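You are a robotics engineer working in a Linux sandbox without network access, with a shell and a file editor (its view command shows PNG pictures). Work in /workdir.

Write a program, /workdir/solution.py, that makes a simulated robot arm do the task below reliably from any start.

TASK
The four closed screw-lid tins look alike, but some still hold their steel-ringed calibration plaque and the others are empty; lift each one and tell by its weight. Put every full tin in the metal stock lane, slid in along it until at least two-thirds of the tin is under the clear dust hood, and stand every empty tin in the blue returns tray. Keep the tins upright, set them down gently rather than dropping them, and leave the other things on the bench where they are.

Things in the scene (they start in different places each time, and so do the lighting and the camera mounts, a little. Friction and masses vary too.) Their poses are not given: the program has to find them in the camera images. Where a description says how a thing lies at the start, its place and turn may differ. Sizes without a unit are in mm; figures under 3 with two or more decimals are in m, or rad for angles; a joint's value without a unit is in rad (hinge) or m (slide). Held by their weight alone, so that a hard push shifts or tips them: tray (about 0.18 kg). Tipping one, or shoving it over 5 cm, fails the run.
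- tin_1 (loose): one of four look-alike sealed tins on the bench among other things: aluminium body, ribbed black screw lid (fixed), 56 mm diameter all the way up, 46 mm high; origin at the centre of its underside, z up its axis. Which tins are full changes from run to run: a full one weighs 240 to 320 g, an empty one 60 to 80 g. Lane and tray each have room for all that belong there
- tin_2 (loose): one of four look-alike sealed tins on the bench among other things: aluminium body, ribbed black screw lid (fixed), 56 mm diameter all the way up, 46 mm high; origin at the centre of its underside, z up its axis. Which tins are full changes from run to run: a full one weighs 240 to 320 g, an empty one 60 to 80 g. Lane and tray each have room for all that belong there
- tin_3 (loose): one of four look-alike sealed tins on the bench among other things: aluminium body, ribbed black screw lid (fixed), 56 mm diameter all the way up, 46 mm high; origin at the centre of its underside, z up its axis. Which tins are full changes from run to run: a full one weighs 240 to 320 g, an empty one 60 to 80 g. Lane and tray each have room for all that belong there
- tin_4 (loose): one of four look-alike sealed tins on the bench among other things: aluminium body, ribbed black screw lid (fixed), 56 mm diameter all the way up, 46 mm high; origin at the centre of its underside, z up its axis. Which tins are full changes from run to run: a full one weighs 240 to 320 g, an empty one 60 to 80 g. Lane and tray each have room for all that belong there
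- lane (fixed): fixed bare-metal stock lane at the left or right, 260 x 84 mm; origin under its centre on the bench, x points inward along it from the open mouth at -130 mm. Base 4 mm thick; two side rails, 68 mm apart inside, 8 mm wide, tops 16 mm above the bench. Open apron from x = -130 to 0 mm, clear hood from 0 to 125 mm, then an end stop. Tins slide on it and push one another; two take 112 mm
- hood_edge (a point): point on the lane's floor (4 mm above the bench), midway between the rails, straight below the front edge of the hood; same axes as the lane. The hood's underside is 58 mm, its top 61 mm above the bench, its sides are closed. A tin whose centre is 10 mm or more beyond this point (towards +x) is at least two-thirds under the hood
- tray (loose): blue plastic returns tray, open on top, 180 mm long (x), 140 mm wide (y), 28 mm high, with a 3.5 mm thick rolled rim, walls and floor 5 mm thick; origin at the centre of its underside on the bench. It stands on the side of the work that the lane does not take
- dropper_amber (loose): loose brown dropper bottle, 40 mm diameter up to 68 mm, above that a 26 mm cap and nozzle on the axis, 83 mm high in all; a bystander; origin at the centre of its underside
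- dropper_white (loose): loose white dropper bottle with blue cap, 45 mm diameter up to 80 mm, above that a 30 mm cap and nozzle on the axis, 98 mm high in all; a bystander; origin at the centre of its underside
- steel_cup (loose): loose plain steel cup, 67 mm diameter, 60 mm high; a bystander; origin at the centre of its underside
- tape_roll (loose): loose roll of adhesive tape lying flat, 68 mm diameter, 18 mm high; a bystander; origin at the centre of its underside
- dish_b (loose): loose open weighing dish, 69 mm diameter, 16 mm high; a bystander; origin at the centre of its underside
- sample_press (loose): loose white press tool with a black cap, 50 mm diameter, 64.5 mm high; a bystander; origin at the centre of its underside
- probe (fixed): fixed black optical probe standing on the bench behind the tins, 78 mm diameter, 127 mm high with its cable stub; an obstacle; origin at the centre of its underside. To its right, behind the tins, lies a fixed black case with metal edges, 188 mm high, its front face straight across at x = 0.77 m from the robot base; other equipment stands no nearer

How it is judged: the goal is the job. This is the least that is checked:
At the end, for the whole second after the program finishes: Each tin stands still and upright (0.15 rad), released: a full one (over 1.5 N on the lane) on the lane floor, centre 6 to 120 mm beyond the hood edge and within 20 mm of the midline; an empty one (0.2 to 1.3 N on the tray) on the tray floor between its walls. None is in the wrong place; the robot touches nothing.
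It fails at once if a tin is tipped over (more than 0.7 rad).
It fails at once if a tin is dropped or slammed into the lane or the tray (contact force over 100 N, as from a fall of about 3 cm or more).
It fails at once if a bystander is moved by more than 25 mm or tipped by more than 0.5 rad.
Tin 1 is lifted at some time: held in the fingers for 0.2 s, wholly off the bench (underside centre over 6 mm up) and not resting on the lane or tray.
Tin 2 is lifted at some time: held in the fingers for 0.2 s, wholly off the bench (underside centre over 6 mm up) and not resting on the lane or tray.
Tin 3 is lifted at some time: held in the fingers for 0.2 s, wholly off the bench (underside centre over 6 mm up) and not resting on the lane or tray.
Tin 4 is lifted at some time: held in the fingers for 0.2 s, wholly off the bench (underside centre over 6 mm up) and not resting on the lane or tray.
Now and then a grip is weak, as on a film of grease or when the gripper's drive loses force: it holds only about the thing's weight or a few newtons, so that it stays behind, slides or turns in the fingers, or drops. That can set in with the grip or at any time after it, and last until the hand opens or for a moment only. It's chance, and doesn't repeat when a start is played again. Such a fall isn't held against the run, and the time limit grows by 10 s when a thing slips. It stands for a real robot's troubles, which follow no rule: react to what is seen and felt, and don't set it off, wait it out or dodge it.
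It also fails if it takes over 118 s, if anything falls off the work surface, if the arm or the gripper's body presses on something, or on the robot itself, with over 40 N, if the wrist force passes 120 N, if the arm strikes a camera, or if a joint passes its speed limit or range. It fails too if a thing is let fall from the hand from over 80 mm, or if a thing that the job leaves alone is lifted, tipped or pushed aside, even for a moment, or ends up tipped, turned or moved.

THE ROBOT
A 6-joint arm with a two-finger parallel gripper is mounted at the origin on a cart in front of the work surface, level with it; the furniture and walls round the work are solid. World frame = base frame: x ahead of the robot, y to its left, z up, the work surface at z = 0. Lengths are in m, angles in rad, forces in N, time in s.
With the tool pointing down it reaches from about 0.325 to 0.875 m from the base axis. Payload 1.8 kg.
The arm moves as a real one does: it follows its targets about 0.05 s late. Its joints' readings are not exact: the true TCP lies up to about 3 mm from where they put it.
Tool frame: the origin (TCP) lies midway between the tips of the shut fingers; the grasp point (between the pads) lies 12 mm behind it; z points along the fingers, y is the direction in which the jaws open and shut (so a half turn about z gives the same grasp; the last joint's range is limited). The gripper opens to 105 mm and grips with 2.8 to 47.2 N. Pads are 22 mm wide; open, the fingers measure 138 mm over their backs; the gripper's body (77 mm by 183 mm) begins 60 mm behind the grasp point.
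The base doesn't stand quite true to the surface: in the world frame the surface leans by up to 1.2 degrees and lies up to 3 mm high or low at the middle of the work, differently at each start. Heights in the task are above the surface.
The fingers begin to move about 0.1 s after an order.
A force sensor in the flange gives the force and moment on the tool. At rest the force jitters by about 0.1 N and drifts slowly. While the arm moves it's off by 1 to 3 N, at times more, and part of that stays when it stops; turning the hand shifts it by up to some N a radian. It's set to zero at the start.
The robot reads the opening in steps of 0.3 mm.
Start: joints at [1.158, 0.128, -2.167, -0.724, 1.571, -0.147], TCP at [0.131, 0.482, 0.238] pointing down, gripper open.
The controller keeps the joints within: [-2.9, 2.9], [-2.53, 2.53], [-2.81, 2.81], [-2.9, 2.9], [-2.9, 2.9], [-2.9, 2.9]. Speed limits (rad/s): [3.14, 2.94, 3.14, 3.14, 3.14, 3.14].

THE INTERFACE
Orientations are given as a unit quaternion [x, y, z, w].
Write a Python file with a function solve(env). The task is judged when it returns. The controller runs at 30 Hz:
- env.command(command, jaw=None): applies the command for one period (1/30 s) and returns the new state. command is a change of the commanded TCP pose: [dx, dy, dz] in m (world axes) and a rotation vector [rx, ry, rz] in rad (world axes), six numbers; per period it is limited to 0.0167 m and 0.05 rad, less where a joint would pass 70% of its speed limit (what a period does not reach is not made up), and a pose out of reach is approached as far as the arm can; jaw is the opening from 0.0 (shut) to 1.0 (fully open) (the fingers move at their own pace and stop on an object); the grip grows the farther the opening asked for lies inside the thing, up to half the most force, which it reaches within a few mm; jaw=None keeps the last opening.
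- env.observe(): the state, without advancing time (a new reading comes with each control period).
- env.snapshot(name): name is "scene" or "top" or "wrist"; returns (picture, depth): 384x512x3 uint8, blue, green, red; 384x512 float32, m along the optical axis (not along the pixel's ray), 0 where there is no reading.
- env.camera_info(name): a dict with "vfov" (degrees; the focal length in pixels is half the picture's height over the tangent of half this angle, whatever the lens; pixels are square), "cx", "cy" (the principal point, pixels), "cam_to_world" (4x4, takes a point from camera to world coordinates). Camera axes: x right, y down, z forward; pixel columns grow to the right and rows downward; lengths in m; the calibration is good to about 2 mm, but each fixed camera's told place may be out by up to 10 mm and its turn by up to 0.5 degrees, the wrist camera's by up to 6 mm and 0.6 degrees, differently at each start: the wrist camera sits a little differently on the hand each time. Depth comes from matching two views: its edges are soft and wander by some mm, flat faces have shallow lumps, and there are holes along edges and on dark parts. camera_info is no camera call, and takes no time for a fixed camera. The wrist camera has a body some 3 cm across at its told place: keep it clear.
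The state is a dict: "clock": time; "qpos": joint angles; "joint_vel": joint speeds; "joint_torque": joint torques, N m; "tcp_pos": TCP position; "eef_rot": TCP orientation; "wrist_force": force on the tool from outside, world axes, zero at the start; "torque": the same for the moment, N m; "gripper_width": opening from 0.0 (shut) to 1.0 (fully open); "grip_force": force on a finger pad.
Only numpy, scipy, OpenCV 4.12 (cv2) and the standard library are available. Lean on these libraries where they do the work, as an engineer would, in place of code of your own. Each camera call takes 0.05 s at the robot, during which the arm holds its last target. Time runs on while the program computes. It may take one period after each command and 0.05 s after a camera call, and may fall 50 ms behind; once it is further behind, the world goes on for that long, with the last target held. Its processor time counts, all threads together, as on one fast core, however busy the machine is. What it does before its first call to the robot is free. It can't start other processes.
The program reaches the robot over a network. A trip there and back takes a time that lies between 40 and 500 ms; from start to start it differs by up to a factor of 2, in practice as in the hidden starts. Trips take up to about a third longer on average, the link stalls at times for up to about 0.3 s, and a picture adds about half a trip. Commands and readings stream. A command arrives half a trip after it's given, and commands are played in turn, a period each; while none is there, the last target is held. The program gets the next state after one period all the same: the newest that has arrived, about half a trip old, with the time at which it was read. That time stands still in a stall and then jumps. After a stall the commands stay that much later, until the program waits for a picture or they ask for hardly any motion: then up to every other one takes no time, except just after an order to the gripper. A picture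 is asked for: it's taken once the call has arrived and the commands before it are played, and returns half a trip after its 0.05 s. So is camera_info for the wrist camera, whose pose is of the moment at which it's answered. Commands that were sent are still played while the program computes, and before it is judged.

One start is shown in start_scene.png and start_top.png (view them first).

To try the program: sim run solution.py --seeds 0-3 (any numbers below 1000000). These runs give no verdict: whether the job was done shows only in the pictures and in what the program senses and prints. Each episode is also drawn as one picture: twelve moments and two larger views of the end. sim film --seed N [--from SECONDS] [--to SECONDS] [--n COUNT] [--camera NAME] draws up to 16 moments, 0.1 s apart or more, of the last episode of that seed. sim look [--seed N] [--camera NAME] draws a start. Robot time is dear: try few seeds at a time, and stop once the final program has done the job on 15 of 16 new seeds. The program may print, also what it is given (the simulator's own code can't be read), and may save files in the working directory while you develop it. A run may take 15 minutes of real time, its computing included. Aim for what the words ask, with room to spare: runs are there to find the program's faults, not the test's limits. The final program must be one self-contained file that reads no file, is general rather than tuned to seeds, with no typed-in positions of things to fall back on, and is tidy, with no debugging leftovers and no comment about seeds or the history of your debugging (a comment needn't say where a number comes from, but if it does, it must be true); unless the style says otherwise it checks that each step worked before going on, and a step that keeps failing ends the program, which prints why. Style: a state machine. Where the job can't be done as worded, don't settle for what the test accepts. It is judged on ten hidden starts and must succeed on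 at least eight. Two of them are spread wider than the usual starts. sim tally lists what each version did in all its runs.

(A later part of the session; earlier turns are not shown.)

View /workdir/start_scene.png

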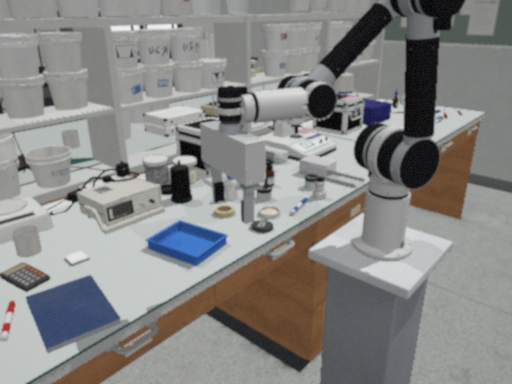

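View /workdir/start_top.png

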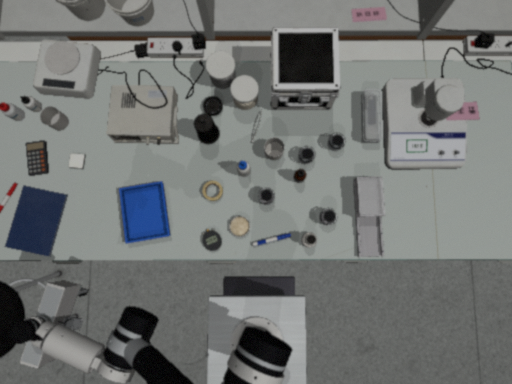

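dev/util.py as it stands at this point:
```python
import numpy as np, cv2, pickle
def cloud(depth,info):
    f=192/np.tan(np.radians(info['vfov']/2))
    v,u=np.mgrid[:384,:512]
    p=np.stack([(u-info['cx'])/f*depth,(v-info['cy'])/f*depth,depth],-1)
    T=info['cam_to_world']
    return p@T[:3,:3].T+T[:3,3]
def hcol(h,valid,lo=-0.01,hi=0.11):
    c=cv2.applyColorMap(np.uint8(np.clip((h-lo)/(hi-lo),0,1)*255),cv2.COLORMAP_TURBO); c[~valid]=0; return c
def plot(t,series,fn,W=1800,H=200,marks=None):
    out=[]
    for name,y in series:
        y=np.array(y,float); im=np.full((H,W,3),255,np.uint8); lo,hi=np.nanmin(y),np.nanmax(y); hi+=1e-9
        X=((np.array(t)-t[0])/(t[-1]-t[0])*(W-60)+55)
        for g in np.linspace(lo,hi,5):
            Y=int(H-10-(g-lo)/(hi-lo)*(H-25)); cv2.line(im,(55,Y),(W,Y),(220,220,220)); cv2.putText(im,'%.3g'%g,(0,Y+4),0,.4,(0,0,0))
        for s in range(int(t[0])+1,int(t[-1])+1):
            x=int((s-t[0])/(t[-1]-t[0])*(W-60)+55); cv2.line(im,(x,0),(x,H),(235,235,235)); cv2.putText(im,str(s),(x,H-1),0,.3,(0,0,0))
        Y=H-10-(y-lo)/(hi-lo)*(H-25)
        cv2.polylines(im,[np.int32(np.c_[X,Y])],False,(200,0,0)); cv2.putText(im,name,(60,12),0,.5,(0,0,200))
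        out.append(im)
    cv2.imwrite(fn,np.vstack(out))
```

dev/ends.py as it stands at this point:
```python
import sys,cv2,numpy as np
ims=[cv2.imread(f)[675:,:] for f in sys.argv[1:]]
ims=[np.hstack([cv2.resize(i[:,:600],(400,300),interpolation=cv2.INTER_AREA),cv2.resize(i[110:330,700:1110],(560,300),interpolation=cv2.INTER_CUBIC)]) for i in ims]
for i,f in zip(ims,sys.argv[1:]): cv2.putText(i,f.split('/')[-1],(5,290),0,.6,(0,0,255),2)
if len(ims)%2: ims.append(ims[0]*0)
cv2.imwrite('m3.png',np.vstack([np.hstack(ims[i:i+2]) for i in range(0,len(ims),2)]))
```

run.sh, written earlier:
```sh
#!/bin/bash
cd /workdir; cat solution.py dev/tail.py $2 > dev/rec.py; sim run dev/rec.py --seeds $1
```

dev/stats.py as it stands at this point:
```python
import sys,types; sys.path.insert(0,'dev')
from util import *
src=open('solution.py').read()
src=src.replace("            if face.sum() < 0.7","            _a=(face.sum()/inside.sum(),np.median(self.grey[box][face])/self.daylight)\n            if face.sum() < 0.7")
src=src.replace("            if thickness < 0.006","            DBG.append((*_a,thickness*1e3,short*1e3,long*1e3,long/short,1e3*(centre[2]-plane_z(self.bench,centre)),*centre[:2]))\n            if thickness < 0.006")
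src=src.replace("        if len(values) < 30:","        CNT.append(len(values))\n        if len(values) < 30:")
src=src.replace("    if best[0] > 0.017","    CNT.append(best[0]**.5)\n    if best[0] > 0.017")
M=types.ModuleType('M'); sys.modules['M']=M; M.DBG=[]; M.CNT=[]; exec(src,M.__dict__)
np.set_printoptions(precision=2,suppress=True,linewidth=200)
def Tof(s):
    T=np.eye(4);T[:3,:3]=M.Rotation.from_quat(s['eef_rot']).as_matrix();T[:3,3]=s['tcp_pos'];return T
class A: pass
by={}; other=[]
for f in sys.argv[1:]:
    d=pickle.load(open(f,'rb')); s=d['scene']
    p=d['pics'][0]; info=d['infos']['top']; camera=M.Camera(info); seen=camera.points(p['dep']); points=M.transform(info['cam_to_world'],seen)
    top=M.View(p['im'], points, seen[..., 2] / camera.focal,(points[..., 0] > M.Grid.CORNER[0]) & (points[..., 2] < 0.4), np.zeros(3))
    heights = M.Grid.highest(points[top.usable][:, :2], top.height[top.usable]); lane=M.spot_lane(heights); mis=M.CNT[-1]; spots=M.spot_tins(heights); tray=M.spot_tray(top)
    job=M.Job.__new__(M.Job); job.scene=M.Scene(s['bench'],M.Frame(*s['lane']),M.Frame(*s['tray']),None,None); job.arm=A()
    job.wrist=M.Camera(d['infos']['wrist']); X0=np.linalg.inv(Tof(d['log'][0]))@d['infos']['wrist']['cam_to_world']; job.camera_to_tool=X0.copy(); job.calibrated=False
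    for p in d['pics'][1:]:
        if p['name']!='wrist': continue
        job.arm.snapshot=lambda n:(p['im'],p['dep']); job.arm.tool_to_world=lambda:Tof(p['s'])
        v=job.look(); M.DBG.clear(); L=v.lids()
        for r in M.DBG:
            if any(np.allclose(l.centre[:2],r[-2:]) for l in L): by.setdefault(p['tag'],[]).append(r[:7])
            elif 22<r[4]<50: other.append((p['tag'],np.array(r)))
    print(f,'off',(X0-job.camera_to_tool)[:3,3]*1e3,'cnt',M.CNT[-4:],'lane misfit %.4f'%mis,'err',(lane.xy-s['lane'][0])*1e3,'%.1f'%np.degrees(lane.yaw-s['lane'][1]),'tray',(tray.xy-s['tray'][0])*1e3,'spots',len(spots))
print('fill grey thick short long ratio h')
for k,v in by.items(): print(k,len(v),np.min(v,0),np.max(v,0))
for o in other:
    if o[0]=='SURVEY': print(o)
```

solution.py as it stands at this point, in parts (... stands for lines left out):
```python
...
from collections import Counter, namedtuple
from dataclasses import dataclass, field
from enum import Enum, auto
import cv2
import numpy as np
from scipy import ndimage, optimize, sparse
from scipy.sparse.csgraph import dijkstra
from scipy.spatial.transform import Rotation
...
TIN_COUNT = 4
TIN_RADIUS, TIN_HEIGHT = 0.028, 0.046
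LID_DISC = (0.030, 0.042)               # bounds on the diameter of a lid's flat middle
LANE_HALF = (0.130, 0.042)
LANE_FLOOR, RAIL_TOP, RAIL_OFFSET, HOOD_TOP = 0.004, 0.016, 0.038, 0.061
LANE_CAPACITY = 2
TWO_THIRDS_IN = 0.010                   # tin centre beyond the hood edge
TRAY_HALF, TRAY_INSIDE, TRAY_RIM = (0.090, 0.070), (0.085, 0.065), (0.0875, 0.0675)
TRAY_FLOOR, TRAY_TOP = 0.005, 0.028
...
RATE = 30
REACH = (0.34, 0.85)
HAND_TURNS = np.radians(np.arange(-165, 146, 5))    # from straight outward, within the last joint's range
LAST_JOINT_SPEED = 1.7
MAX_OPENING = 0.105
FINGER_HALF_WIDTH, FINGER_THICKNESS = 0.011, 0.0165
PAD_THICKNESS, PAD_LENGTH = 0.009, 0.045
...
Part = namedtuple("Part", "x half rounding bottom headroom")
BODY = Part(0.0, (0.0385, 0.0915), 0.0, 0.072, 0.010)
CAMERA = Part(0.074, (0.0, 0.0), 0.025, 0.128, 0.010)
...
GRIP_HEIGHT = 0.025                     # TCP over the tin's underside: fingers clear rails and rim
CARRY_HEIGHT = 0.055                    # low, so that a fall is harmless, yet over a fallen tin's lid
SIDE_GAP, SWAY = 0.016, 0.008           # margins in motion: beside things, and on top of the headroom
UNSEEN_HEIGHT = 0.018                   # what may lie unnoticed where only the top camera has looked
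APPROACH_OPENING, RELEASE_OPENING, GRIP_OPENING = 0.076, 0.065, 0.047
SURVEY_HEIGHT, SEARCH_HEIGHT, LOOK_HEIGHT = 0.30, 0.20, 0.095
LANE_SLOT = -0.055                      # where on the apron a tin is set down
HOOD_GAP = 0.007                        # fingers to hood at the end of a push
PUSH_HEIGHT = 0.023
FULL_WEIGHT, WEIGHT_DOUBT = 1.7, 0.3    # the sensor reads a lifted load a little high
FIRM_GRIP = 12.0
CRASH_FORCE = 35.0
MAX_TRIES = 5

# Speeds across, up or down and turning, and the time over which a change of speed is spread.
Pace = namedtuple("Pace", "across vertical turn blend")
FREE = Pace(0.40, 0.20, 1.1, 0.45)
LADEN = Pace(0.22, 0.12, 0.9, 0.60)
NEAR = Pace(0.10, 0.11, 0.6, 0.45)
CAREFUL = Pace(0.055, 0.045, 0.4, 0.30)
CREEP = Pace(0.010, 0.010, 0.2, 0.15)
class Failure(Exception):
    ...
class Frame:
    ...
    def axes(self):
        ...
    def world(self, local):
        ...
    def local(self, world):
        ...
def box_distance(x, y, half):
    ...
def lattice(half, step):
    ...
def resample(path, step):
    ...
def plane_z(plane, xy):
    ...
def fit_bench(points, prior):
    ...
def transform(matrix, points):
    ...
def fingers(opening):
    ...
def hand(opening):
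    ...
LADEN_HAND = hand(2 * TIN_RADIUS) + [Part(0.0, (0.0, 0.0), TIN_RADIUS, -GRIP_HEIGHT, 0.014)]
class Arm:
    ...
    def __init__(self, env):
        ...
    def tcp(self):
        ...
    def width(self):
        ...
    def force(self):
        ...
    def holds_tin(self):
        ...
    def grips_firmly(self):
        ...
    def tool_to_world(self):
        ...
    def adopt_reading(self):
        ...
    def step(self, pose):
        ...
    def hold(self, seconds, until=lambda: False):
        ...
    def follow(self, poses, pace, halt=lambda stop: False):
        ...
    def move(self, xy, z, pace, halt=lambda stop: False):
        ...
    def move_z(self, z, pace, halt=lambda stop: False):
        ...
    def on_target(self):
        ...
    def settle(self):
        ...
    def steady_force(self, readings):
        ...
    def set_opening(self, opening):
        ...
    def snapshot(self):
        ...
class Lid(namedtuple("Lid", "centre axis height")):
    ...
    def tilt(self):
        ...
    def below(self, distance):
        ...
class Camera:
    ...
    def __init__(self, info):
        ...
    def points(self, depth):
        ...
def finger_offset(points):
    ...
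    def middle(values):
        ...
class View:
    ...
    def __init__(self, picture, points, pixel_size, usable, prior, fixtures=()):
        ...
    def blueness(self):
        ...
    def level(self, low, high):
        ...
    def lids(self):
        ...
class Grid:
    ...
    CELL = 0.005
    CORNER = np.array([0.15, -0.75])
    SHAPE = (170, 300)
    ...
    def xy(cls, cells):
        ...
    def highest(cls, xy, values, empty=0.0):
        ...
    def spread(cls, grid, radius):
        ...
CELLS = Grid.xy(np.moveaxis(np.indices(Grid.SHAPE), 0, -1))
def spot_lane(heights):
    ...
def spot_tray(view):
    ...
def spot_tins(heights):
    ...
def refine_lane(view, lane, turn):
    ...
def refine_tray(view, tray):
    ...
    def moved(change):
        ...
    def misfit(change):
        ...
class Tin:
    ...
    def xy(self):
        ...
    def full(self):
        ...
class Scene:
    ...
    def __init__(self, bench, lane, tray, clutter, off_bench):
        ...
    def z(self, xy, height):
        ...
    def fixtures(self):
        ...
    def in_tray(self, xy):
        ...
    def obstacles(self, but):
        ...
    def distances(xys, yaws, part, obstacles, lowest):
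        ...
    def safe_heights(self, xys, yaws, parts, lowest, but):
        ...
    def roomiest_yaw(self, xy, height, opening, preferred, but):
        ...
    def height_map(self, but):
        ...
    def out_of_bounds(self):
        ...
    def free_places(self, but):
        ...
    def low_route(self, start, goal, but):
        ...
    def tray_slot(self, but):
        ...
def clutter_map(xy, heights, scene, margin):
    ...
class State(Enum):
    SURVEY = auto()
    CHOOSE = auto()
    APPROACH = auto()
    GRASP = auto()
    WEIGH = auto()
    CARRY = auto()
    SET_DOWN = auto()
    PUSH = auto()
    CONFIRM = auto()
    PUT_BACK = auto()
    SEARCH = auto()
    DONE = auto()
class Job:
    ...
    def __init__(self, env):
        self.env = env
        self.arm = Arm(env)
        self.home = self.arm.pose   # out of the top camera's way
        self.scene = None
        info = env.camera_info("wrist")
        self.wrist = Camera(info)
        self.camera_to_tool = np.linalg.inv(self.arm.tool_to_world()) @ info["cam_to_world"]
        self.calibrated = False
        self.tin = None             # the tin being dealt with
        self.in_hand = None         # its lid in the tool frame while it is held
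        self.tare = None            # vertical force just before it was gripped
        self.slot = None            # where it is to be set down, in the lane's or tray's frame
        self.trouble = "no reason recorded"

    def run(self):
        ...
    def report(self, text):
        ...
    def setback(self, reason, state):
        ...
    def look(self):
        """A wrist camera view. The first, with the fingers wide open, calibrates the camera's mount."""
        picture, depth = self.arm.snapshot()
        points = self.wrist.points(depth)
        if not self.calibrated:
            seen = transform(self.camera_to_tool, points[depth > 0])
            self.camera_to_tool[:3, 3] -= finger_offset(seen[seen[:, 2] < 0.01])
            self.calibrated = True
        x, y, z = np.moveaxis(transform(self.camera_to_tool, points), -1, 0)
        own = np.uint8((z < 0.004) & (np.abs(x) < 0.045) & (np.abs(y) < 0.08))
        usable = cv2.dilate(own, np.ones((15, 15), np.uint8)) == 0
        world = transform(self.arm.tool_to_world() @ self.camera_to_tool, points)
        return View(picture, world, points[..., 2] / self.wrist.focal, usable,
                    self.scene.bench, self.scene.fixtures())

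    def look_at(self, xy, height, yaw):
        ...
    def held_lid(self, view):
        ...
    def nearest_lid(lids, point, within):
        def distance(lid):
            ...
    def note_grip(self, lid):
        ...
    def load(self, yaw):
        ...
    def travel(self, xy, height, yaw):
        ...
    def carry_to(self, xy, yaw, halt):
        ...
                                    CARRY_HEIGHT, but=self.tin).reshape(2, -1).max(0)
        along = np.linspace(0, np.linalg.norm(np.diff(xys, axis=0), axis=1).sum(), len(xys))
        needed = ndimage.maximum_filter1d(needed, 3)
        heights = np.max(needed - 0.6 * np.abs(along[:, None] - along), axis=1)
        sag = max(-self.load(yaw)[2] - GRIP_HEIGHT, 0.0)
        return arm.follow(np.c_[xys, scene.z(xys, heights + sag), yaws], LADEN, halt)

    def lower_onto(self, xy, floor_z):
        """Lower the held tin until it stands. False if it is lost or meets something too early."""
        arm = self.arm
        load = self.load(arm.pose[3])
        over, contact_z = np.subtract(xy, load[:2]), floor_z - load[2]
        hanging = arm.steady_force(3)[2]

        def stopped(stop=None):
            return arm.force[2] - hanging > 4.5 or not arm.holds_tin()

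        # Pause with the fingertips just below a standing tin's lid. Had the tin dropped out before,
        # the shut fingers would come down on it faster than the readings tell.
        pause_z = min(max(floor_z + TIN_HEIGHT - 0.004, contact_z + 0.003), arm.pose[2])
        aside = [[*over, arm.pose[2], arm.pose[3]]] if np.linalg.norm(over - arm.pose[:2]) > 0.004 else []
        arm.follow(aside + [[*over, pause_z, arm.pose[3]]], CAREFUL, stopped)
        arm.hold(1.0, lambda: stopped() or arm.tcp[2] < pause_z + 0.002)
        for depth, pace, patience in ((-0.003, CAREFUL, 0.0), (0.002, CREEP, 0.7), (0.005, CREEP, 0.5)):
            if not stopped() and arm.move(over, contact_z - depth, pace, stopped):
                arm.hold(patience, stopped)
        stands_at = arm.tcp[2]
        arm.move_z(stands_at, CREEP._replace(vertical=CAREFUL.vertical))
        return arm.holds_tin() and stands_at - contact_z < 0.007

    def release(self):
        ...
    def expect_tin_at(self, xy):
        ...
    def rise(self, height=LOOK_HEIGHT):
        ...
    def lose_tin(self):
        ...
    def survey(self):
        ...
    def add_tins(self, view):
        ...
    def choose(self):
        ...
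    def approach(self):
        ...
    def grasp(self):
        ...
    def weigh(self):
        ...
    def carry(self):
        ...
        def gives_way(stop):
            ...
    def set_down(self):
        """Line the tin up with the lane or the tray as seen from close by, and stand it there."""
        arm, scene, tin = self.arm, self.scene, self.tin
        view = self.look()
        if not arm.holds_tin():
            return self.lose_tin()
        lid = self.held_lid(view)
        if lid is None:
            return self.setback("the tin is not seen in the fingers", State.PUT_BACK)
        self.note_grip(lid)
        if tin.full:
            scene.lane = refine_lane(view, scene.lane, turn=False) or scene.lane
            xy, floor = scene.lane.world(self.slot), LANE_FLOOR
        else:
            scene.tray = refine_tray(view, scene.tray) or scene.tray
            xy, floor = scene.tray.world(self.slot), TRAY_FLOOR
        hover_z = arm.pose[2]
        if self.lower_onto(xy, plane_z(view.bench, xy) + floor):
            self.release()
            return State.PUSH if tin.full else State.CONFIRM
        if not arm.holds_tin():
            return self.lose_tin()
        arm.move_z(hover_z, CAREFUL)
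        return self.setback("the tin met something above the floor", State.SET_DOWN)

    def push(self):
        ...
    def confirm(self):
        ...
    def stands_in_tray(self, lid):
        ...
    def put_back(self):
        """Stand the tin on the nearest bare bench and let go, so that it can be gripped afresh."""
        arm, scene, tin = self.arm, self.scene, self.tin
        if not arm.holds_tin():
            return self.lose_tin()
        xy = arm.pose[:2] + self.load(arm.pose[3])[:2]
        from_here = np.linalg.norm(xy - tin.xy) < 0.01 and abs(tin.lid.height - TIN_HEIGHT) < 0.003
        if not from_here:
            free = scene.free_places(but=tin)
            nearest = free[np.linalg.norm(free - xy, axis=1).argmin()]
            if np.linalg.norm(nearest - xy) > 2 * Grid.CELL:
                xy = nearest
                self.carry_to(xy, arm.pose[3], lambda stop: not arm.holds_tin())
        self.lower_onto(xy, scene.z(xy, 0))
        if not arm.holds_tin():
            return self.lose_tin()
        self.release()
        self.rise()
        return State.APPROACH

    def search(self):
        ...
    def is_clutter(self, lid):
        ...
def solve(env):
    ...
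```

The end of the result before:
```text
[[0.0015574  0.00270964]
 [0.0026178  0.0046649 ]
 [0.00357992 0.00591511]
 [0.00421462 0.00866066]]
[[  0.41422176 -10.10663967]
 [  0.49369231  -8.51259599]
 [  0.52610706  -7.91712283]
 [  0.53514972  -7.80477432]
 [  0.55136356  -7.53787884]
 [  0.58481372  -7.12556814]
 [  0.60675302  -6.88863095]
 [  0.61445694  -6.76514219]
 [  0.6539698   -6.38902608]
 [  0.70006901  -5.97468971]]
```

```bash
cd /workdir; sed -i 's/job.arm.snapshot=lambda n:/job.arm.snapshot=lambda:/' dev/stats.py
(cat dev/faults.py; cat <<'E'
HOOK=_Inj([F[k] for k in ('mid','lane')])
_push=Job.push; _n=[0]
def _p(self):
    global HOOD_GAP
    _n[0]+=1; HOOD_GAP=0.03 if _n[0]==1 else 0.007
    r=_push(self); HOOD_GAP=0.007; return r
Job.push=_p
E
) > dev/f1.py
cat > dev/f2.py <<'E'

_ry=Scene.roomiest_yaw; _k=[0]
def _r(self,xy,height,opening,preferred,but):
    if opening>0.07:
        _k[0]+=1
        if _k[0]<3:
            global HAND_TURNS
            keep=HAND_TURNS; HAND_TURNS=keep[:2] if _k[0]==1 else keep[-2:]
            r=_ry(self,xy,height,opening,preferred,but); HAND_TURNS=keep; print('forced',r)
            if r[1]>.004: return r
    return _ry(self,xy,height,opening,preferred,but)
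Scene.roomiest_yaw=_r
_c=Job.carry
def _cc(self):
    if self.tin.full and any(t.done and t.full for t in self.scene.tins): self.tin.weights=[0.7]; print('pretend empty')
    return _c(self)
Job.carry=_cc
E
dev/run.sh 2 dev/f1.py; dev/run.sh 10 dev/f2.py
```

```text
seed 2: ran (91.29 s, 0.56 s of it while the program computed)
  peaks (forces smoothed over 0.04 s; joint_speed as a share of its limit): {'wrist_N': 28.87, 'joint_speed': 0.41}
  printed:
    [ 14.6 s] tin 4: weighs 1.16 N
    [ 15.3 s] tin 4: INJECT mid carry
    [ 23.6 s] tin 4: empty, standing in the tray
    [ 30.6 s] tin 1: weighs 3.02 N
    [ 35.0 s] tin 1: INJECT lane descent
    [ 44.5 s] tin 1: the tin is not far enough in; going to PUSH
    [ 48.6 s] tin 1: full, in the lane with its centre 21 mm beyond the hood's edge
    [ 54.7 s] tin 2: weighs 1.42 N
    [ 54.7 s] tin 2: that is neither clearly full nor clearly empty; going to PUT_BACK
    [ 63.9 s] tin 2: weighs 1.07 N
    [ 72.0 s] tin 2: empty, standing in the tray
    [ 78.9 s] tin 3: weighs 3.12 N
    [ 89.8 s] tin 3: full, in the lane with its centre 21 mm beyond the hood's edge
    [ 89.8 s] all sorted
    data/r_21508722.pkl SURVEY@0.0 CHOOSE@7.3 APPROACH@7.3 GRASP@10.0 WEIGH@12.3 CARRY@14.6 SET_DOWN@19.0 CONFIRM@22.4 CHOOSE@23.6 APPROACH@23.6 GRASP@26.0 WEIGH@28.2 CARRY@30.6 SET_DOWN@34.2 PUSH@37.6 CONFIRM@41.6 PUSH@44.5 CONFIRM@47.2 CHOOSE@48.6 APPROACH@48.6 GRASP@50.1 WEIGH@52.3 PUT_BACK@54.7 APPROACH@58.1 GRASP@59.2 WEIGH@61.5 CARRY@63.9 SET_DOWN@67.3 CONFIRM@70.7 CHOOSE@72.0 APPROACH@72.0 GRASP@74.3 WEIGH@76.5 CARRY@78.9 SET_DOWN@80.8 PUSH@84.0 CONFIRM@88.4 CHOOSE@89.8
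seed 2 drawn, picture: /workdir/pics/film_16_2.png
1 run
seed 10: ran (76.23 s, 0.59 s of it while the program computed)
  peaks (forces smoothed over 0.04 s; joint_speed as a share of its limit): {'wrist_N': 25.28, 'joint_speed': 0.54}
  printed:
    forced (np.float64(-3.014166379196361), np.float64(-0.02245277911424637))
    [ 16.9 s] tin 3: weighs 3.11 N
    [ 29.3 s] tin 3: full, in the lane with its centre 21 mm beyond the hood's edge
    forced (np.float64(2.422861745346509), np.float64(0.001759447157382965))
    [ 36.8 s] tin 4: weighs 0.83 N
    [ 46.2 s] tin 4: empty, standing in the tray
    [ 53.2 s] tin 2: weighs 0.52 N
    [ 60.1 s] tin 2: empty, standing in the tray
    [ 67.0 s] tin 1: weighs 3.13 N
    pretend empty
    [ 74.7 s] tin 1: empty, standing in the tray
    [ 74.7 s] all sorted
    data/r_21518407.pkl SURVEY@0.0 CHOOSE@7.7 APPROACH@7.7 GRASP@11.9 WEIGH@14.4 CARRY@16.9 SET_DOWN@19.2 PUSH@23.6 CONFIRM@27.9 CHOOSE@29.3 APPROACH@29.3 GRASP@31.8 WEIGH@34.3 CARRY@36.8 SET_DOWN@40.0 CONFIRM@44.8 CHOOSE@46.2 APPROACH@46.2 GRASP@48.2 WEIGH@50.7 CARRY@53.2 SET_DOWN@55.0 CONFIRM@58.8 CHOOSE@60.1 APPROACH@60.1 GRASP@62.2 WEIGH@64.5 CARRY@67.0 SET_DOWN@69.1 CONFIRM@73.3 CHOOSE@74.7
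seed 10 drawn, picture: /workdir/pics/film_17_10.png
1 run
```

```bash
cd /workdir; cat > dev/w.py <<'E'
import sys,glob,itertools; sys.path.insert(0,'dev')
from util import *
np.set_printoptions(precision=2,suppress=True,linewidth=200)
for f in sys.argv[1:]:
    log=pickle.load(open(f,'rb'))['log']
    segs=[(k,list(g)) for k,g in itertools.groupby(log,key=lambda l:l['tag'])]
    F=lambda g:np.mean([l['wrist_force'][2] for l in g])
    print(f,'peaks',[(k,round(g[0]['clock']),int(max(np.linalg.norm(l['wrist_force']) for l in g))) for k,g in segs if max(np.linalg.norm(l['wrist_force']) for l in g)>13])
    for i,(k,g) in enumerate(segs):
        if k=='GRASP' and segs[i+1][0]=='WEIGH':
            j=[n for n,l in enumerate(g) if l['jaw']<.5][0]; w=segs[i+1][1]
            e=[n for n,l in enumerate(g) if n>=j and l['gripper_width']<.66][0]
            print('  t%.0f'%g[0]['clock'],'start',np.array([F(g[:8])]),'tare',np.array([F(g[j-18:j-9]),F(g[j-9:j]),F(g[j:e])]),'dz %.1f'%(1e3*(g[j]['tcp_pos'][2]-g[j-18]['tcp_pos'][2])),'hang',np.array([F(w[-26:-16]),F(w[-16:-6]),F(w[-6:])]),'W %.2f'%(F(g[j-18:j])-F(w[-26:-6])), 'W2 %.2f'%(F(g[j-18:e])-F(w[-26:])))
E
python3 dev/w.py data/r_*; python3 dev/ends.py pics/film_16_2.png pics/film_17_10.png
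```

View /workdir/m3.png

```text
data/r_21404765.pkl peaks [('SET_DOWN', 20, 15), ('SET_DOWN', 35, 20), ('SET_DOWN', 54, 13), ('SET_DOWN', 68, 19)]
  t11 start [0.08] tare [ 0.07 -0.03 -0.24] dz 1.7 hang [-0.79 -0.77 -0.75] W 0.81 W2 0.70
  t27 start [-0.18] tare [0.34 0.21 0.26] dz 0.6 hang [-3.15 -3.26 -3.24] W 3.48 W2 3.48
  t47 start [-0.11] tare [-0.14 -0.16 -0.14] dz 0.5 hang [-0.92 -0.75 -0.84] W 0.68 W2 0.69
  t61 start [0.15] tare [-0.02 -0.08 -0.16] dz 0.0 hang [-2.76 -2.75 -2.87] W 2.71 W2 2.70
data/r_21404913.pkl peaks [('SET_DOWN', 20, 19), ('SET_DOWN', 40, 24), ('SET_DOWN', 55, 19), ('SET_DOWN', 74, 17)]
  t12 start [0.19] tare [0.43 0.09 0.16] dz 0.7 hang [-2.87 -2.63 -2.68] W 3.01 W2 2.95
  t32 start [-0.04] tare [0.42 0.28 0.27] dz 0.3 hang [-0.58 -0.21 -0.34] W 0.74 W2 0.70
  t47 start [0.22] tare [0.28 0.41 0.26] dz 0.7 hang [-2.27 -2.3  -2.23] W 2.63 W2 2.58
  t66 start [0.33] tare [0.51 0.51 0.37] dz 1.0 hang [-0.38 -0.5  -0.56] W 0.95 W2 0.92
data/r_21427733.pkl peaks [('SET_DOWN', 71, 14)]
  t11 start [0.36] tare [0.11 0.26 0.18] dz 1.6 hang [-0.66 -0.63 -0.68] W 0.83 W2 0.83
  t26 start [-0.03] tare [0.41 0.15 0.26] dz 1.1 hang [-3.44 -3.55 -3.45] W 3.77 W2 3.76
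  t45 start [-0.47] tare [-0.05 -0.13 -0.2 ] dz 0.2 hang [-2.96 -3.05 -2.79] W 2.91 W2 2.82
  t64 start [-0.17] tare [-0.37 -0.13 -0.1 ] dz 0.2 hang [-0.93 -0.91 -0.66] W 0.67 W2 0.66
data/r_21427741.pkl peaks []
  t12 start [-0.9] tare [-0.68 -0.88 -0.86] dz 1.0 hang [-1.46 -1.39 -1.37] W 0.65 W2 0.60
  t25 start [-0.8] tare [-0.49 -0.63 -0.76] dz 0.3 hang [-3.31 -3.13 -3.07] W 2.66 W2 2.54
  t45 start [-0.6] tare [-0.32 -0.18 -0.41] dz 0.0 hang [-2.93 -2.74 -2.74] W 2.59 W2 2.50
  t65 start [-0.24] tare [-0.35 -0.36 -0.37] dz 0.2 hang [-0.99 -1.1  -1.2 ] W 0.68 W2 0.71
data/r_21427928.pkl peaks []
  t12 start [0.52] tare [-0.03  0.05 -0.04] dz 1.1 hang [-1.09 -0.8  -0.6 ] W 0.96 W2 0.86
  t28 start [0.08] tare [0.19 0.53 0.47] dz 1.1 hang [-0.53 -0.44 -0.65] W 0.85 W2 0.93
  t43 start [0.37] tare [0.19 0.09 0.11] dz 0.8 hang [-3.19 -3.32 -3.3 ] W 3.40 W2 3.40
  t63 start [-0.07] tare [0.48 0.41 0.34] dz 0.2 hang [-2.61 -2.81 -2.78] W 3.16 W2 3.13
data/r_21429226.pkl peaks [('SET_DOWN', 52, 14)]
  t11 start [0.21] tare [0.06 0.17 0.11] dz 0.3 hang [-0.91 -0.7  -0.74] W 0.92 W2 0.90
  t25 start [-0.2] tare [-0.07  0.22  0.04] dz 0.5 hang [-3.17 -3.1  -3.19] W 3.20 W2 3.21
  t45 start [-0.06] tare [0.35 0.33 0.19] dz 0.3 hang [-2.62 -2.4  -2.54] W 2.85 W2 2.80
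  t65 start [0.39] tare [0.72 0.81 0.49] dz 0.0 hang [-0.94 -0.77 -0.67] W 1.62 W2 1.47
  t74 start [-0.23] tare [-0.29 -0.16 -0.23] dz 0.1 hang [-0.76 -0.56 -0.47] W 0.44 W2 0.39
data/r_21436800.pkl peaks []
  t12 start [0.04] tare [-0.44 -0.29 -0.26] dz 1.7 hang [-1.14 -1.11 -1.08] W 0.76 W2 0.79
  t28 start [0.02] tare [-0.29 -0.22 -0.16] dz 0.6 hang [-0.74 -1.07 -0.75] W 0.65 W2 0.65
  t42 start [-0.27] tare [0.14 0.15 0.02] dz 0.5 hang [-2.78 -2.99 -2.98] W 3.03 W2 3.00
  t62 start [-0.32] tare [ 0.47  0.1  -0.26] dz 0.1 hang [-2.98 -2.86 -2.81] W 3.21 W2 2.97
data/r_21437155.pkl peaks []
  t12 start [0.15] tare [0.17 0.28 0.1 ] dz 0.8 hang [-0.8  -0.55 -0.63] W 0.90 W2 0.84
  t26 start [0.14] tare [0.33 0.23 0.17] dz 0.0 hang [-0.72 -0.84 -0.69] W 1.06 W2 0.99
  t39 start [-0.21] tare [-0.14  0.02 -0.12] dz 0.4 hang [-3.03 -3.1  -3.23] W 3.01 W2 3.02
  t59 start [-0.5] tare [-0.13 -0.43 -0.38] dz 1.4 hang [-3.33 -3.28 -3.2 ] W 3.02 W2 2.96
data/r_21453279.pkl peaks []
  t13 start [-0.01] tare [-0.76 -0.55 -0.31] dz 2.2 hang [-0.59 -0.61 -0.52] W -0.06 W2 0.06
  t21 start [-0.19] tare [-0.43 -0.29 -0.22] dz 1.4 hang [-1.02 -1.   -0.95] W 0.65 W2 0.69
data/r_21460119.pkl peaks []
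  t13 start [0.12] tare [-0.39 -0.41 -0.42] dz 1.9 hang [-2.91 -2.79 -3.12] W 2.45 W2 2.50
  t34 start [-0.28] tare [0.47 0.37 0.35] dz 0.0 hang [-0.66 -0.83 -0.99] W 1.16 W2 1.19
data/r_21470652.pkl peaks [('SET_DOWN', 33, 25), ('SEARCH', 34, 23), ('SET_DOWN', 49, 63), ('SEARCH', 50, 62)]
  t12 start [0.03] tare [ 0.05  0.14 -0.02] dz 1.3 hang [-0.77 -0.69 -0.52] W 0.82 W2 0.73
  t24 start [0.62] tare [-0.54  0.01  0.08] dz 1.3 hang [-0.86 -0.77 -0.72] W 0.55 W2 0.66
  t40 start [0.15] tare [-0.28 -0.2   0.1 ] dz 1.7 hang [-2.94 -3.16 -3.16] W 2.81 W2 2.96
data/r_21485303.pkl peaks [('PUT_BACK', 20, 13), ('PUT_BACK', 76, 15)]
  t12 start [0.25] tare [ 0.19 -0.09 -0.1 ] dz 0.6 hang [-2.85 -2.61 -2.48] W 2.78 W2 2.66
  t25 start [-0.02] tare [-0.1  -0.11 -0.23] dz 0.2 hang [-3.01 -2.94 -3.02] W 2.87 W2 2.83
  t37 start [0.5] tare [0.47 0.1  0.32] dz 1.4 hang [-2.37 -2.29 -1.86] W 2.61 W2 2.52
  t54 start [0.12] tare [0.52 0.32 0.3 ] dz 0.3 hang [-0.32 -0.44 -0.31] W 0.80 W2 0.73
  t71 start [-0.06] tare [0.64 0.64 0.37] dz 0.5 hang [-2.78 -2.62 -2.59] W 3.34 W2 3.20
  t81 start [0.27] tare [ 0.41  0.34 -0.13] dz 1.0 hang [-2.39 -2.33 -2.43] W 2.74 W2 2.54
  t101 start [0.3] tare [0.51 0.5  0.48] dz 0.2 hang [-0.77 -0.79 -0.92] W 1.28 W2 1.30
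data/r_21508722.pkl peaks [('SET_DOWN', 34, 18), ('PUT_BACK', 55, 29)]
  t10 start [-0.16] tare [ 0.36 -0.06 -0.03] dz 1.3 hang [-0.95 -1.11 -1.13] W 1.18 W2 1.14
  t26 start [0.1] tare [0.1  0.21 0.1 ] dz 1.0 hang [-2.83 -2.94 -2.83] W 3.04 W2 3.01
  t50 start [-0.13] tare [0.1  0.1  0.12] dz 0.6 hang [-1.54 -1.14 -1.14] W 1.45 W2 1.41
  t59 start [-0.27] tare [ 0.07 -0.12 -0.33] dz 0.6 hang [-0.98 -1.15 -0.72] W 1.04 W2 0.85
  t74 start [0.37] tare [0.11 0.14 0.18] dz 0.8 hang [-2.95 -3.1  -3.37] W 3.15 W2 3.25
data/r_21518407.pkl peaks [('SET_DOWN', 19, 16), ('SET_DOWN', 40, 25)]
  t12 start [-0.01] tare [-0.18  0.18  0.21] dz 0.6 hang [-3.15 -3.1  -3.01] W 3.12 W2 3.19
  t32 start [-0.08] tare [0.26 0.22 0.19] dz 0.0 hang [-0.76 -0.47 -0.39] W 0.85 W2 0.78
  t48 start [-0.14] tare [ 0.3  -0.24 -0.44] dz 1.0 hang [-0.52 -0.4  -0.53] W 0.48 W2 0.31
  t62 start [-0.05] tare [0.21 0.47 0.42] dz 1.4 hang [-2.95 -2.71 -2.66] W 3.17 W2 3.16
```

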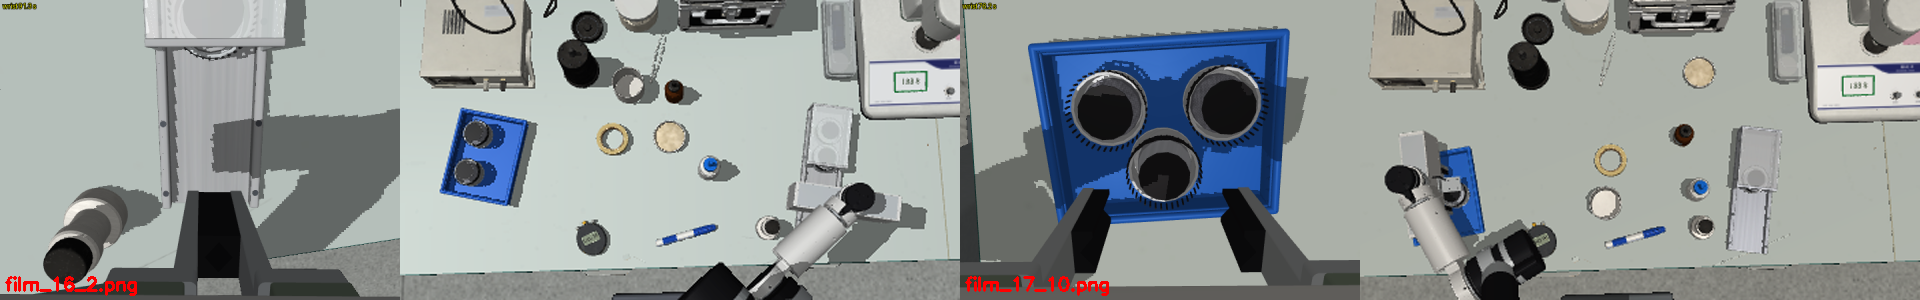

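```bash
cd /workdir; python3 - <<'E'
import pickle,numpy as np,cv2
for f,a,b in(('21508722',55,57.6),('21518407',41.5,44.8)):
  d=pickle.load(open('/workdir/data/r_%s.pkl'%f,'rb')); print()
  for l in d['log'][::2]:
    if a<l['clock']<b: print(l['tag'],round(l['clock'],2),(l['cmd'][:3]*1e3).round(1),(l['tcp_pos']*1e3).round(1),l['wrist_force'].round(1),round(l['gripper_width']*105,1),round(l['grip_force'],1),round(l['jaw']*105))
E
```

```text

PUT_BACK 55.04 [ 412.8 -158.7   47.2] [ 413.1 -157.9   52.6] [-0.5 -0.6 -1. ] 55.3 23.6 47
PUT_BACK 55.12 [ 412.8 -158.7   44.2] [ 412.7 -157.8   51.8] [-0.7 -1.  -0.5] 55.3 23.6 47
PUT_BACK 55.17 [ 412.8 -158.7   41.2] [ 412.  -157.3   49.9] [-1.3 -1.1 -0.8] 55.3 23.6 47
PUT_BACK 55.24 [ 412.8 -158.7   38.4] [ 412.  -157.3   47.8] [-1.3 -1.  -0.2] 55.3 23.6 47
PUT_BACK 55.32 [ 412.8 -158.7   36.4] [ 411.9 -157.3   44.4] [-1.5 -0.9 -0.6] 55.3 23.6 47
PUT_BACK 55.37 [ 412.8 -158.7   35.5] [ 411.6 -157.1   41.7] [-0.4 -1.9 -1.1] 55.3 23.6 47
PUT_BACK 55.45 [ 412.8 -158.7   35.3] [ 411.  -156.7   37.4] [-0.5 -0.8 -1.4] 55.3 23.6 47
PUT_BACK 55.52 [ 412.8 -158.7   35.3] [ 410.5 -156.4   34.8] [-0.4 -1.  -1.4] 55.3 23.6 47
PUT_BACK 55.58 [ 412.8 -158.7   35.2] [ 410.3 -156.3   33.6] [-0.1 -0.6 -0.9] 55.3 23.6 47
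PUT_BACK 55.66 [ 412.8 -158.7   34.2] [ 410.5 -156.4   33.8] [-1.1 -0.7 -0.9] 55.3 23.6 47
PUT_BACK 55.71 [ 412.8 -158.7   32.2] [ 410.6 -156.4   33.8] [-0.9 -0.6 -0.7] 55.3 23.6 47
PUT_BACK 55.77 [ 412.8 -158.7   29.3] [ 410.7 -156.5   33.9] [-0.4 -0.5 -0.6] 55.3 23.6 47
PUT_BACK 55.85 [ 412.8 -158.7   26.5] [ 411.4 -157.    34.7] [-0.8 -0.1  0.7] 55.3 23.6 47
PUT_BACK 55.86 [ 412.8 -158.7   24.3] [ 411.5 -157.    34.8] [-1.1 -0.9  0.8] 55.3 23.6 47
PUT_BACK 55.86 [ 412.8 -158.7   23.2] [ 411.5 -157.    34.8] [-1.1 -0.9  0.8] 55.3 23.6 47
PUT_BACK 56.04 [ 412.8 -158.7   23. ] [ 412.8 -157.8   29.1] [-1.4 -1.1 -2.1] 55.3 23.6 47
PUT_BACK 56.11 [ 412.8 -158.7   22.9] [ 411.8 -157.2   27. ] [-0.9 -1.  -0.7] 55.3 23.6 47
PUT_BACK 56.18 [ 412.8 -158.7   22.4] [ 412.7 -157.7   27.4] [-0.4 -0.8  0.4] 55.3 23.6 47
PUT_BACK 56.24 [ 412.8 -158.7   21.8] [ 413.6 -158.3   26.8] [-0.8 -0.3 -0.7] 55.3 23.6 47
PUT_BACK 56.33 [ 412.8 -158.7   21.1] [ 412.9 -157.9   23.8] [-1.1 -1.6 -1.7] 55.3 23.6 47
PUT_BACK 56.38 [ 412.8 -158.7   20.4] [ 412.5 -157.6   22.8] [-1.9 -0.6  2.9] 55.3 23.6 47
PUT_BACK 56.46 [ 412.8 -158.7   19.8] [ 412.6 -158.1   23. ] [-1.1 -0.3 -1.4] 55.3 23.6 47
PUT_BACK 56.52 [ 412.8 -158.7   19.1] [ 412.8 -158.4   23.2] [-0.9 -0.5 -0.9] 55.3 23.6 47
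PUT_BACK 56.58 [ 412.8 -158.7   18.4] [ 412.8 -158.5   22.8] [-2.  -0.7  1.8] 55.3 23.6 47
PUT_BACK 56.65 [ 412.8 -158.7   18. ] [ 413.7 -159.    22.8] [-2.4  0.8 10. ] 55.3 23.6 47
PUT_BACK 56.72 [ 412.8 -158.7   17.9] [ 414.5 -159.4   22.7] [-4.   0.7 15.5] 55.3 23.6 47
PUT_BACK 56.77 [ 412.8 -158.7   17.9] [ 415.  -159.7   22.7] [-4.3  0.1 19.9] 55.3 23.6 47
PUT_BACK 56.85 [ 412.8 -158.7   18.9] [ 415.6 -160.1   22.7] [-4.3  1.3 24.8] 55.3 23.6 47
PUT_BACK 56.92 [ 412.8 -158.7   21.5] [ 416.  -160.3   22.6] [-4.8  1.  27.2] 55.3 23.6 47
PUT_BACK 56.98 [ 412.8 -158.7   22.7] [ 416.2 -160.5   22.4] [-5.1  0.8 29.1] 55.3 23.6 47
PUT_BACK 57.04 [ 412.8 -158.7   22.7] [ 416.3 -160.5   22.4] [-5.2  0.9 28. ] 55.3 23.6 65
PUT_BACK 57.12 [ 412.8 -158.7   22.7] [ 416.1 -160.4   22.6] [ 1.3 -1.8 10.7] 55.3 23.6 65
PUT_BACK 57.19 [ 412.8 -158.7   22.7] [ 415.2 -159.9   22.6] [-0.9 -1.1 -1.4] 55.3 23.6 65
PUT_BACK 57.25 [ 412.8 -158.7   22.7] [ 414.9 -159.7   22.8] [-1.  -1.4 -0.9] 55.3 23.6 65
PUT_BACK 57.3 [ 412.8 -158.7   22.7] [ 414.7 -159.6   22.8] [-1.  -1.5 -0. ] 56.5 0.0 65
PUT_BACK 57.37 [ 412.8 -158.7   22.7] [ 414.5 -159.5   22.6] [-0.7 -0.6  0. ] 62.7 0.0 65
PUT_BACK 57.45 [ 412.8 -158.7   23. ] [ 414.5 -159.5   22.9] [-1.2 -0.4 -0.1] 64.6 0.0 65
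PUT_BACK 57.51 [ 412.8 -158.7   24.4] [ 414.6 -159.5   23.3] [-1.  -0.3  0.6] 64.9 0.0 65
PUT_BACK 57.58 [ 412.8 -158.7   28.5] [ 414.8 -159.6   23.7] [-1.1 -0.7  0. ] 64.9 0.0 65

SET_DOWN 41.52 [387.7 372.   53.4] [386.8 372.3  64.3] [ 0.1  0.6 -0.6] 55.3 23.6 47
SET_DOWN 41.58 [387.8 372.   53. ] [387.1 372.5  61.3] [ 0.1 -0.6 -0.7] 55.3 23.6 47
SET_DOWN 41.64 [387.8 372.   52.9] [387.3 372.6  58.6] [-0.5 -1.3 -1.5] 55.3 23.6 47
SET_DOWN 41.71 [387.8 372.   52.9] [387.4 372.6  55.7] [ 1.1 -0.1 -0.6] 55.3 23.6 47
SET_DOWN 41.79 [387.8 372.   52.9] [387.2 372.5  53.1] [ 0.4  0.2 -1.3] 55.3 23.6 47
SET_DOWN 41.84 [387.8 372.   52.8] [387.1 372.5  52.5] [ 0.2 -0.1 -0.9] 55.3 23.6 47
SET_DOWN 41.91 [387.8 372.   51.8] [387.3 372.6  52.7] [ 0.2  0.  -0.7] 55.3 23.6 47
SET_DOWN 41.98 [387.8 372.   49.8] [387.3 372.7  52.7] [ 0.1 -0.  -0.7] 55.3 23.6 47
SET_DOWN 42.03 [387.8 372.   46.9] [387.3 372.6  52.7] [ 0.   0.3 -0.5] 55.3 23.6 47
SET_DOWN 42.11 [387.8 372.   44. ] [387.3 372.6  52.7] [ 0.3 -0.1 -0.9] 55.3 23.6 47
SET_DOWN 42.19 [387.8 372.   41.6] [388.1 373.2  53.5] [ 0.   0.7 -0.6] 55.3 23.6 47
SET_DOWN 42.26 [387.8 372.   40.2] [388.6 373.6  52.7] [-0.2  0.1  0.2] 55.3 23.6 47
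SET_DOWN 42.33 [387.8 372.   39.8] [388.4 373.4  49.4] [-0.4 -0.1 -0.6] 55.3 23.6 47
SET_DOWN 42.38 [387.8 372.   39.7] [387.8 373.   45.6] [-0.8  0.1 -1.1] 55.3 23.6 47
SET_DOWN 42.46 [387.8 372.   39.3] [387.6 372.8  41.6] [ 0.1  0.1 -0.6] 55.3 23.6 47
SET_DOWN 42.52 [387.8 372.   38.6] [387.3 372.6  39.6] [-0.1  0.8 -0.1] 55.3 23.6 47
SET_DOWN 42.59 [387.8 372.   37.9] [387.2 372.5  39.2] [ 0.5  0.  -0.3] 55.3 23.6 47
SET_DOWN 42.65 [387.8 372.   37.3] [387.3 372.6  39.3] [ 0.4  0.2 -0.1] 55.3 23.6 47
SET_DOWN 42.72 [387.8 372.   36.6] [387.5 372.8  39.5] [-0.3  0.4 -0.2] 55.3 23.6 47
SET_DOWN 42.79 [387.8 372.   35.9] [387.8 373.   39.9] [-0.1 -0.2 -0.4] 55.3 23.6 47
SET_DOWN 42.85 [387.8 372.   35.3] [388.1 373.2  40. ] [-0.3 -0.1 -0.4] 55.3 23.6 47
SET_DOWN 42.92 [387.8 372.   34.8] [388.  373.1  39.4] [-0.3 -0.  -0.6] 55.3 23.6 47
SET_DOWN 42.98 [387.8 372.   34.8] [387.9 372.9  38.3] [-0.1  0.5 -0.3] 55.3 23.6 47
SET_DOWN 43.05 [387.8 372.   34.8] [387.7 372.7  37.1] [-0.3  0.2  0. ] 55.3 23.6 47
SET_DOWN 43.11 [387.8 372.   34.8] [387.5 372.6  36.3] [-0.3  0.8 -0.3] 55.3 23.6 47
SET_DOWN 43.19 [387.8 372.   34.8] [388.3 373.2  36.2] [-0.5 -0.4  3.1] 55.3 23.6 47
SET_DOWN 43.25 [387.8 372.   34.8] [388.5 373.3  36.2] [-0.1 -0.3  3.9] 55.3 23.6 47
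SET_DOWN 43.32 [387.8 372.   34.8] [388.5 373.3  36.2] [-0.5 -0.8  3.3] 55.3 23.6 47
SET_DOWN 43.39 [387.8 372.   34.8] [388.5 373.3  36.2] [-1.1 -0.7  3.6] 55.3 23.6 47
SET_DOWN 43.44 [387.8 372.   34.8] [388.7 373.1  36.1] [-0.5  0.5  2.4] 55.3 23.6 47
SET_DOWN 43.52 [387.8 372.   34.8] [388.9 372.8  36.1] [-0.3  0.6  2.4] 55.3 23.6 47
SET_DOWN 43.55 [387.8 372.   34.8] [389.  372.7  36.1] [-0.5  0.4  2.4] 55.3 23.6 47
SET_DOWN 43.65 [387.8 372.   34.8] [389.  372.7  36.1] [-0.9  0.2  2.4] 55.3 23.6 47
SET_DOWN 43.71 [387.8 372.   34.7] [389.1 372.7  36.1] [-0.4  0.4  2.3] 55.3 23.6 47
SET_DOWN 43.78 [387.8 372.   34.3] [389.1 372.7  36.2] [-0.2  0.2  2.2] 55.3 23.6 47
SET_DOWN 43.84 [387.8 372.   33.6] [389.1 372.7  36.2] [-0.4  0.2  2.4] 55.3 23.6 47
SET_DOWN 43.92 [387.8 372.   32.9] [389.  372.7  36.2] [-0.3  0.1  2.4] 55.3 23.6 47
SET_DOWN 43.98 [387.8 372.   32.3] [389.1 372.7  36.2] [-0.7  0.3  2.1] 55.3 23.6 47
SET_DOWN 44.04 [387.8 372.   31.8] [389.1 372.7  36.2] [-0.9  0.   3.7] 55.3 23.6 47
SET_DOWN 44.12 [387.8 372.   31.8] [389.3 372.9  36.1] [-1.9 -1.3 13. ] 55.3 23.6 47
SET_DOWN 44.17 [387.8 372.   31.8] [389.6 373.1  36. ] [-2.5 -1.7 17.7] 55.3 23.6 47
SET_DOWN 44.26 [387.8 372.   32. ] [390.  373.4  36. ] [-3.2 -2.9 23.2] 55.3 23.6 47
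SET_DOWN 44.32 [387.8 372.   34. ] [390.3 373.6  36. ] [-3.1 -2.1 25.1] 55.3 23.6 47
SET_DOWN 44.38 [387.8 372.   35.8] [390.3 373.6  35.9] [-3.2 -2.2 24.9] 55.3 23.6 47
SET_DOWN 44.45 [387.8 372.   36. ] [390.3 373.6  36. ] [-3.3 -2.2 25.1] 55.3 23.6 65
SET_DOWN 44.52 [387.8 372.   36. ] [390.3 373.6  35.9] [-3.2 -2.3 24.6] 55.3 23.6 65
SET_DOWN 44.56 [387.8 372.   36. ] [390.3 373.6  36. ] [-2.3 -0.6 18.8] 55.3 23.6 65
SET_DOWN 44.62 [387.8 372.   36. ] [390.  373.4  36.1] [ 2.1  1.3 10.3] 55.3 23.6 65
SET_DOWN 44.73 [387.8 372.   36. ] [389.7 373.2  36.1] [1.7 1.4 9.4] 55.3 23.6 65
SET_DOWN 44.78 [387.8 372.   36. ] [388.9 372.6  35.1] [0.6 0.3 1. ] 60.2 0.0 65
```

```bash
cd /workdir; python3 - <<'E'
s=open('solution.py').read()
def rep(a,b):
    global s
    assert s.count(a)==1,(s.count(a),a)
    s=s.replace(a,b)
rep("FULL_WEIGHT, WEIGHT_DOUBT = 1.7, 0.3    # the sensor reads a lifted load a little high","FULL_WEIGHT, WEIGHT_DOUBT = 1.8, 0.35   # the sensor tends to read a lifted load high")
rep('''        for depth, pace, patience in ((-0.003, CAREFUL, 0.0), (0.002, CREEP, 0.7), (0.005, CREEP, 0.5)):
            if not stopped() and arm.move(over, contact_z - depth, pace, stopped):
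                arm.hold(patience, stopped)
        stands_at = arm.tcp[2]
        arm.move_z(stands_at, CREEP._replace(vertical=CAREFUL.vertical))
''','''        if not stopped() and arm.move(over, contact_z + 0.003, CAREFUL, stopped):
            for depth in (0.002, 0.004):
                if (not arm.move_z(contact_z - depth, CREEP, stopped)
                        or arm.hold(0.7, lambda: stopped() or arm.force[2] - hanging > 2.2)):
                    break
        stands_at = arm.tcp[2]
        arm.move_z(stands_at, CAREFUL._replace(blend=CREEP.blend))
''')
rep('''        return View(picture, world, points[..., 2] / self.wrist.focal, usable,
                    self.scene.bench, self.scene.fixtures())
''','''        view = View(picture, world, points[..., 2] / self.wrist.focal, usable,
                    self.scene.bench, self.scene.fixtures())
        self.bench_nearby = view.bench
        return view
''')
rep('''        self.scene = None
''','''        self.scene = None
        self.bench_nearby = None    # the bench's plane in the latest wrist view
''')
rep("def lower_onto(self, xy, floor_z):\n        \"\"\"Lower the held tin until it stands.","def lower_onto(self, xy, floor_height):\n        \"\"\"Lower the held tin until it stands.")
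rep('''        load = self.load(arm.pose[3])
        over, contact_z''','''        load, floor_z = self.load(arm.pose[3]), plane_z(self.bench_nearby, xy) + floor_height
        over, contact_z''')
rep("self.lower_onto(xy, plane_z(view.bench, xy) + floor)","self.lower_onto(xy, floor)")
rep("self.lower_onto(xy, scene.z(xy, 0))","self.lower_onto(xy, 0.0)")
open('solution.py','w').write(s)
E
sed -i 's/if jaw>0.1:/if jaw>0.5:/' dev/faults.py
cat > dev/f2.py <<'E'

_ry=Scene.roomiest_yaw; _todo=[slice(0,2),slice(-2,None)]
def _r(self,xy,height,opening,preferred,but):
    global HAND_TURNS
    if opening>0.07:
        for sl in _todo:
            keep=HAND_TURNS; HAND_TURNS=keep[sl]
            r=_ry(self,xy,height,opening,preferred,but); HAND_TURNS=keep
            if r[1]>.006: print('forced',r); _todo.remove(sl); return r
    return _ry(self,xy,height,opening,preferred,but)
Scene.roomiest_yaw=_r
E
(cat dev/faults.py dev/f2.py; echo "HOOK=_Inj([F[k] for k in ('mid','lane')])") > dev/f1.py
dev/run.sh 7 dev/f1.py
```

```text
seed 7: ran (105.6 s, 0.72 s of it while the program computed)
  peaks (forces smoothed over 0.04 s; joint_speed as a share of its limit): {'wrist_N': 27.18, 'joint_speed': 0.42}
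  printed:
    forced (np.float64(-3.028653057891224), np.float64(0.02394090891453562))
    [ 18.3 s] tin 2: weighs 0.88 N
    [ 25.4 s] tin 2: empty, standing in the tray
    forced (np.float64(2.395520925084757), np.float64(0.013823113024234772))
    [ 35.6 s] tin 3: weighs 1.36 N
    [ 36.3 s] tin 3: INJECT mid carry
    [ 37.5 s] tin 3: the tin has slipped out of the fingers; going to SEARCH
    [ 46.8 s] tin 3: weighs 1.25 N
    [ 53.6 s] tin 3: empty, standing in the tray
    [ 61.8 s] tin 4: weighs 3.47 N
    [ 66.8 s] tin 4: INJECT lane descent
    [ 67.9 s] tin 4: the tin has slipped out of the fingers; going to SEARCH
    [ 76.0 s] tin 4: weighs 2.94 N
    [ 86.0 s] tin 4: full, in the lane with its centre 20 mm beyond the hood's edge
    [ 92.8 s] tin 1: weighs 4.03 N
    [104.1 s] tin 1: full, in the lane with its centre 20 mm beyond the hood's edge
    [104.1 s] all sorted
    data/r_21539357.pkl SURVEY@0.0 CHOOSE@7.8 APPROACH@7.8 GRASP@13.3 WEIGH@15.8 CARRY@18.3 SET_DOWN@20.3 CONFIRM@24.0 CHOOSE@25.4 APPROACH@25.4 GRASP@30.8 WEIGH@33.2 CARRY@35.6 SEARCH@37.5 APPROACH@39.5 GRASP@41.7 WEIGH@44.3 CARRY@46.8 SET_DOWN@48.4 CONFIRM@52.2 CHOOSE@53.6 APPROACH@53.6 GRASP@56.9 WEIGH@59.2 CARRY@61.8 SET_DOWN@66.1 SEARCH@67.9 APPROACH@69.8 GRASP@71.1 WEIGH@73.5 CARRY@76.0 SET_DOWN@76.7 PUSH@80.2 CONFIRM@84.5 CHOOSE@86.0 APPROACH@86.0 GRASP@87.8 WEIGH@90.2 CARRY@92.8 SET_DOWN@94.7 PUSH@98.2 CONFIRM@102.6 CHOOSE@104.1
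seed 7 drawn, picture: /workdir/pics/film_18_7.png
1 run
```

```bash
cd /workdir; (cat solution.py; cat <<'E'

def solve(env):
    arm=Arm(env); out={0:[],1:[]}
    for k,(x,y,yaw) in enumerate([(.45,.2,0),(.6,.1,.6),(.42,0,-.5),(.62,-.1,0),(.5,-.2,.4),(.55,-.1,-.9),(.4,-.15,0),(.6,0,0),(.5,.1,1.),(.45,.15,-.4)]):
        for v in ((0,1) if k%2 else (1,0)):
            arm.follow([[x+.03*v,y,.27,yaw]],FREE); arm.hold(.3)
            arm.move_z(.205-.004*v,NEAR)
            if v: arm.move_z(.205,CAREFUL); arm.hold(.2)
            arm.settle(); t=arm.steady_force(18)[2]; arm.hold(.5)
            arm.move_z(.235,CAREFUL); arm.settle(); out[v].append(t-arm.steady_force(20)[2])
    for v in out: print(v,np.round(out[v],2),np.mean(out[v]).round(2),np.std(out[v]).round(2))
E
) > dev/wt.py; sim run dev/wt.py --seeds 7
```

```text
seed 7: ran (116.96 s)
  peaks (forces smoothed over 0.04 s; joint_speed as a share of its limit): {'wrist_N': 3.24, 'joint_speed': 0.5}
  printed:
    0 [ 0.31  0.33  0.21  0.11  0.64  0.14  0.1  -0.24  0.14  0.21] 0.19 0.21
    1 [-0.21  0.06  0.03 -0.1  -0.   -0.49  0.01  0.43 -0.32  0.68] 0.01 0.32
seed 7 drawn, picture: /workdir/pics/film_19_7.png
1 run
```

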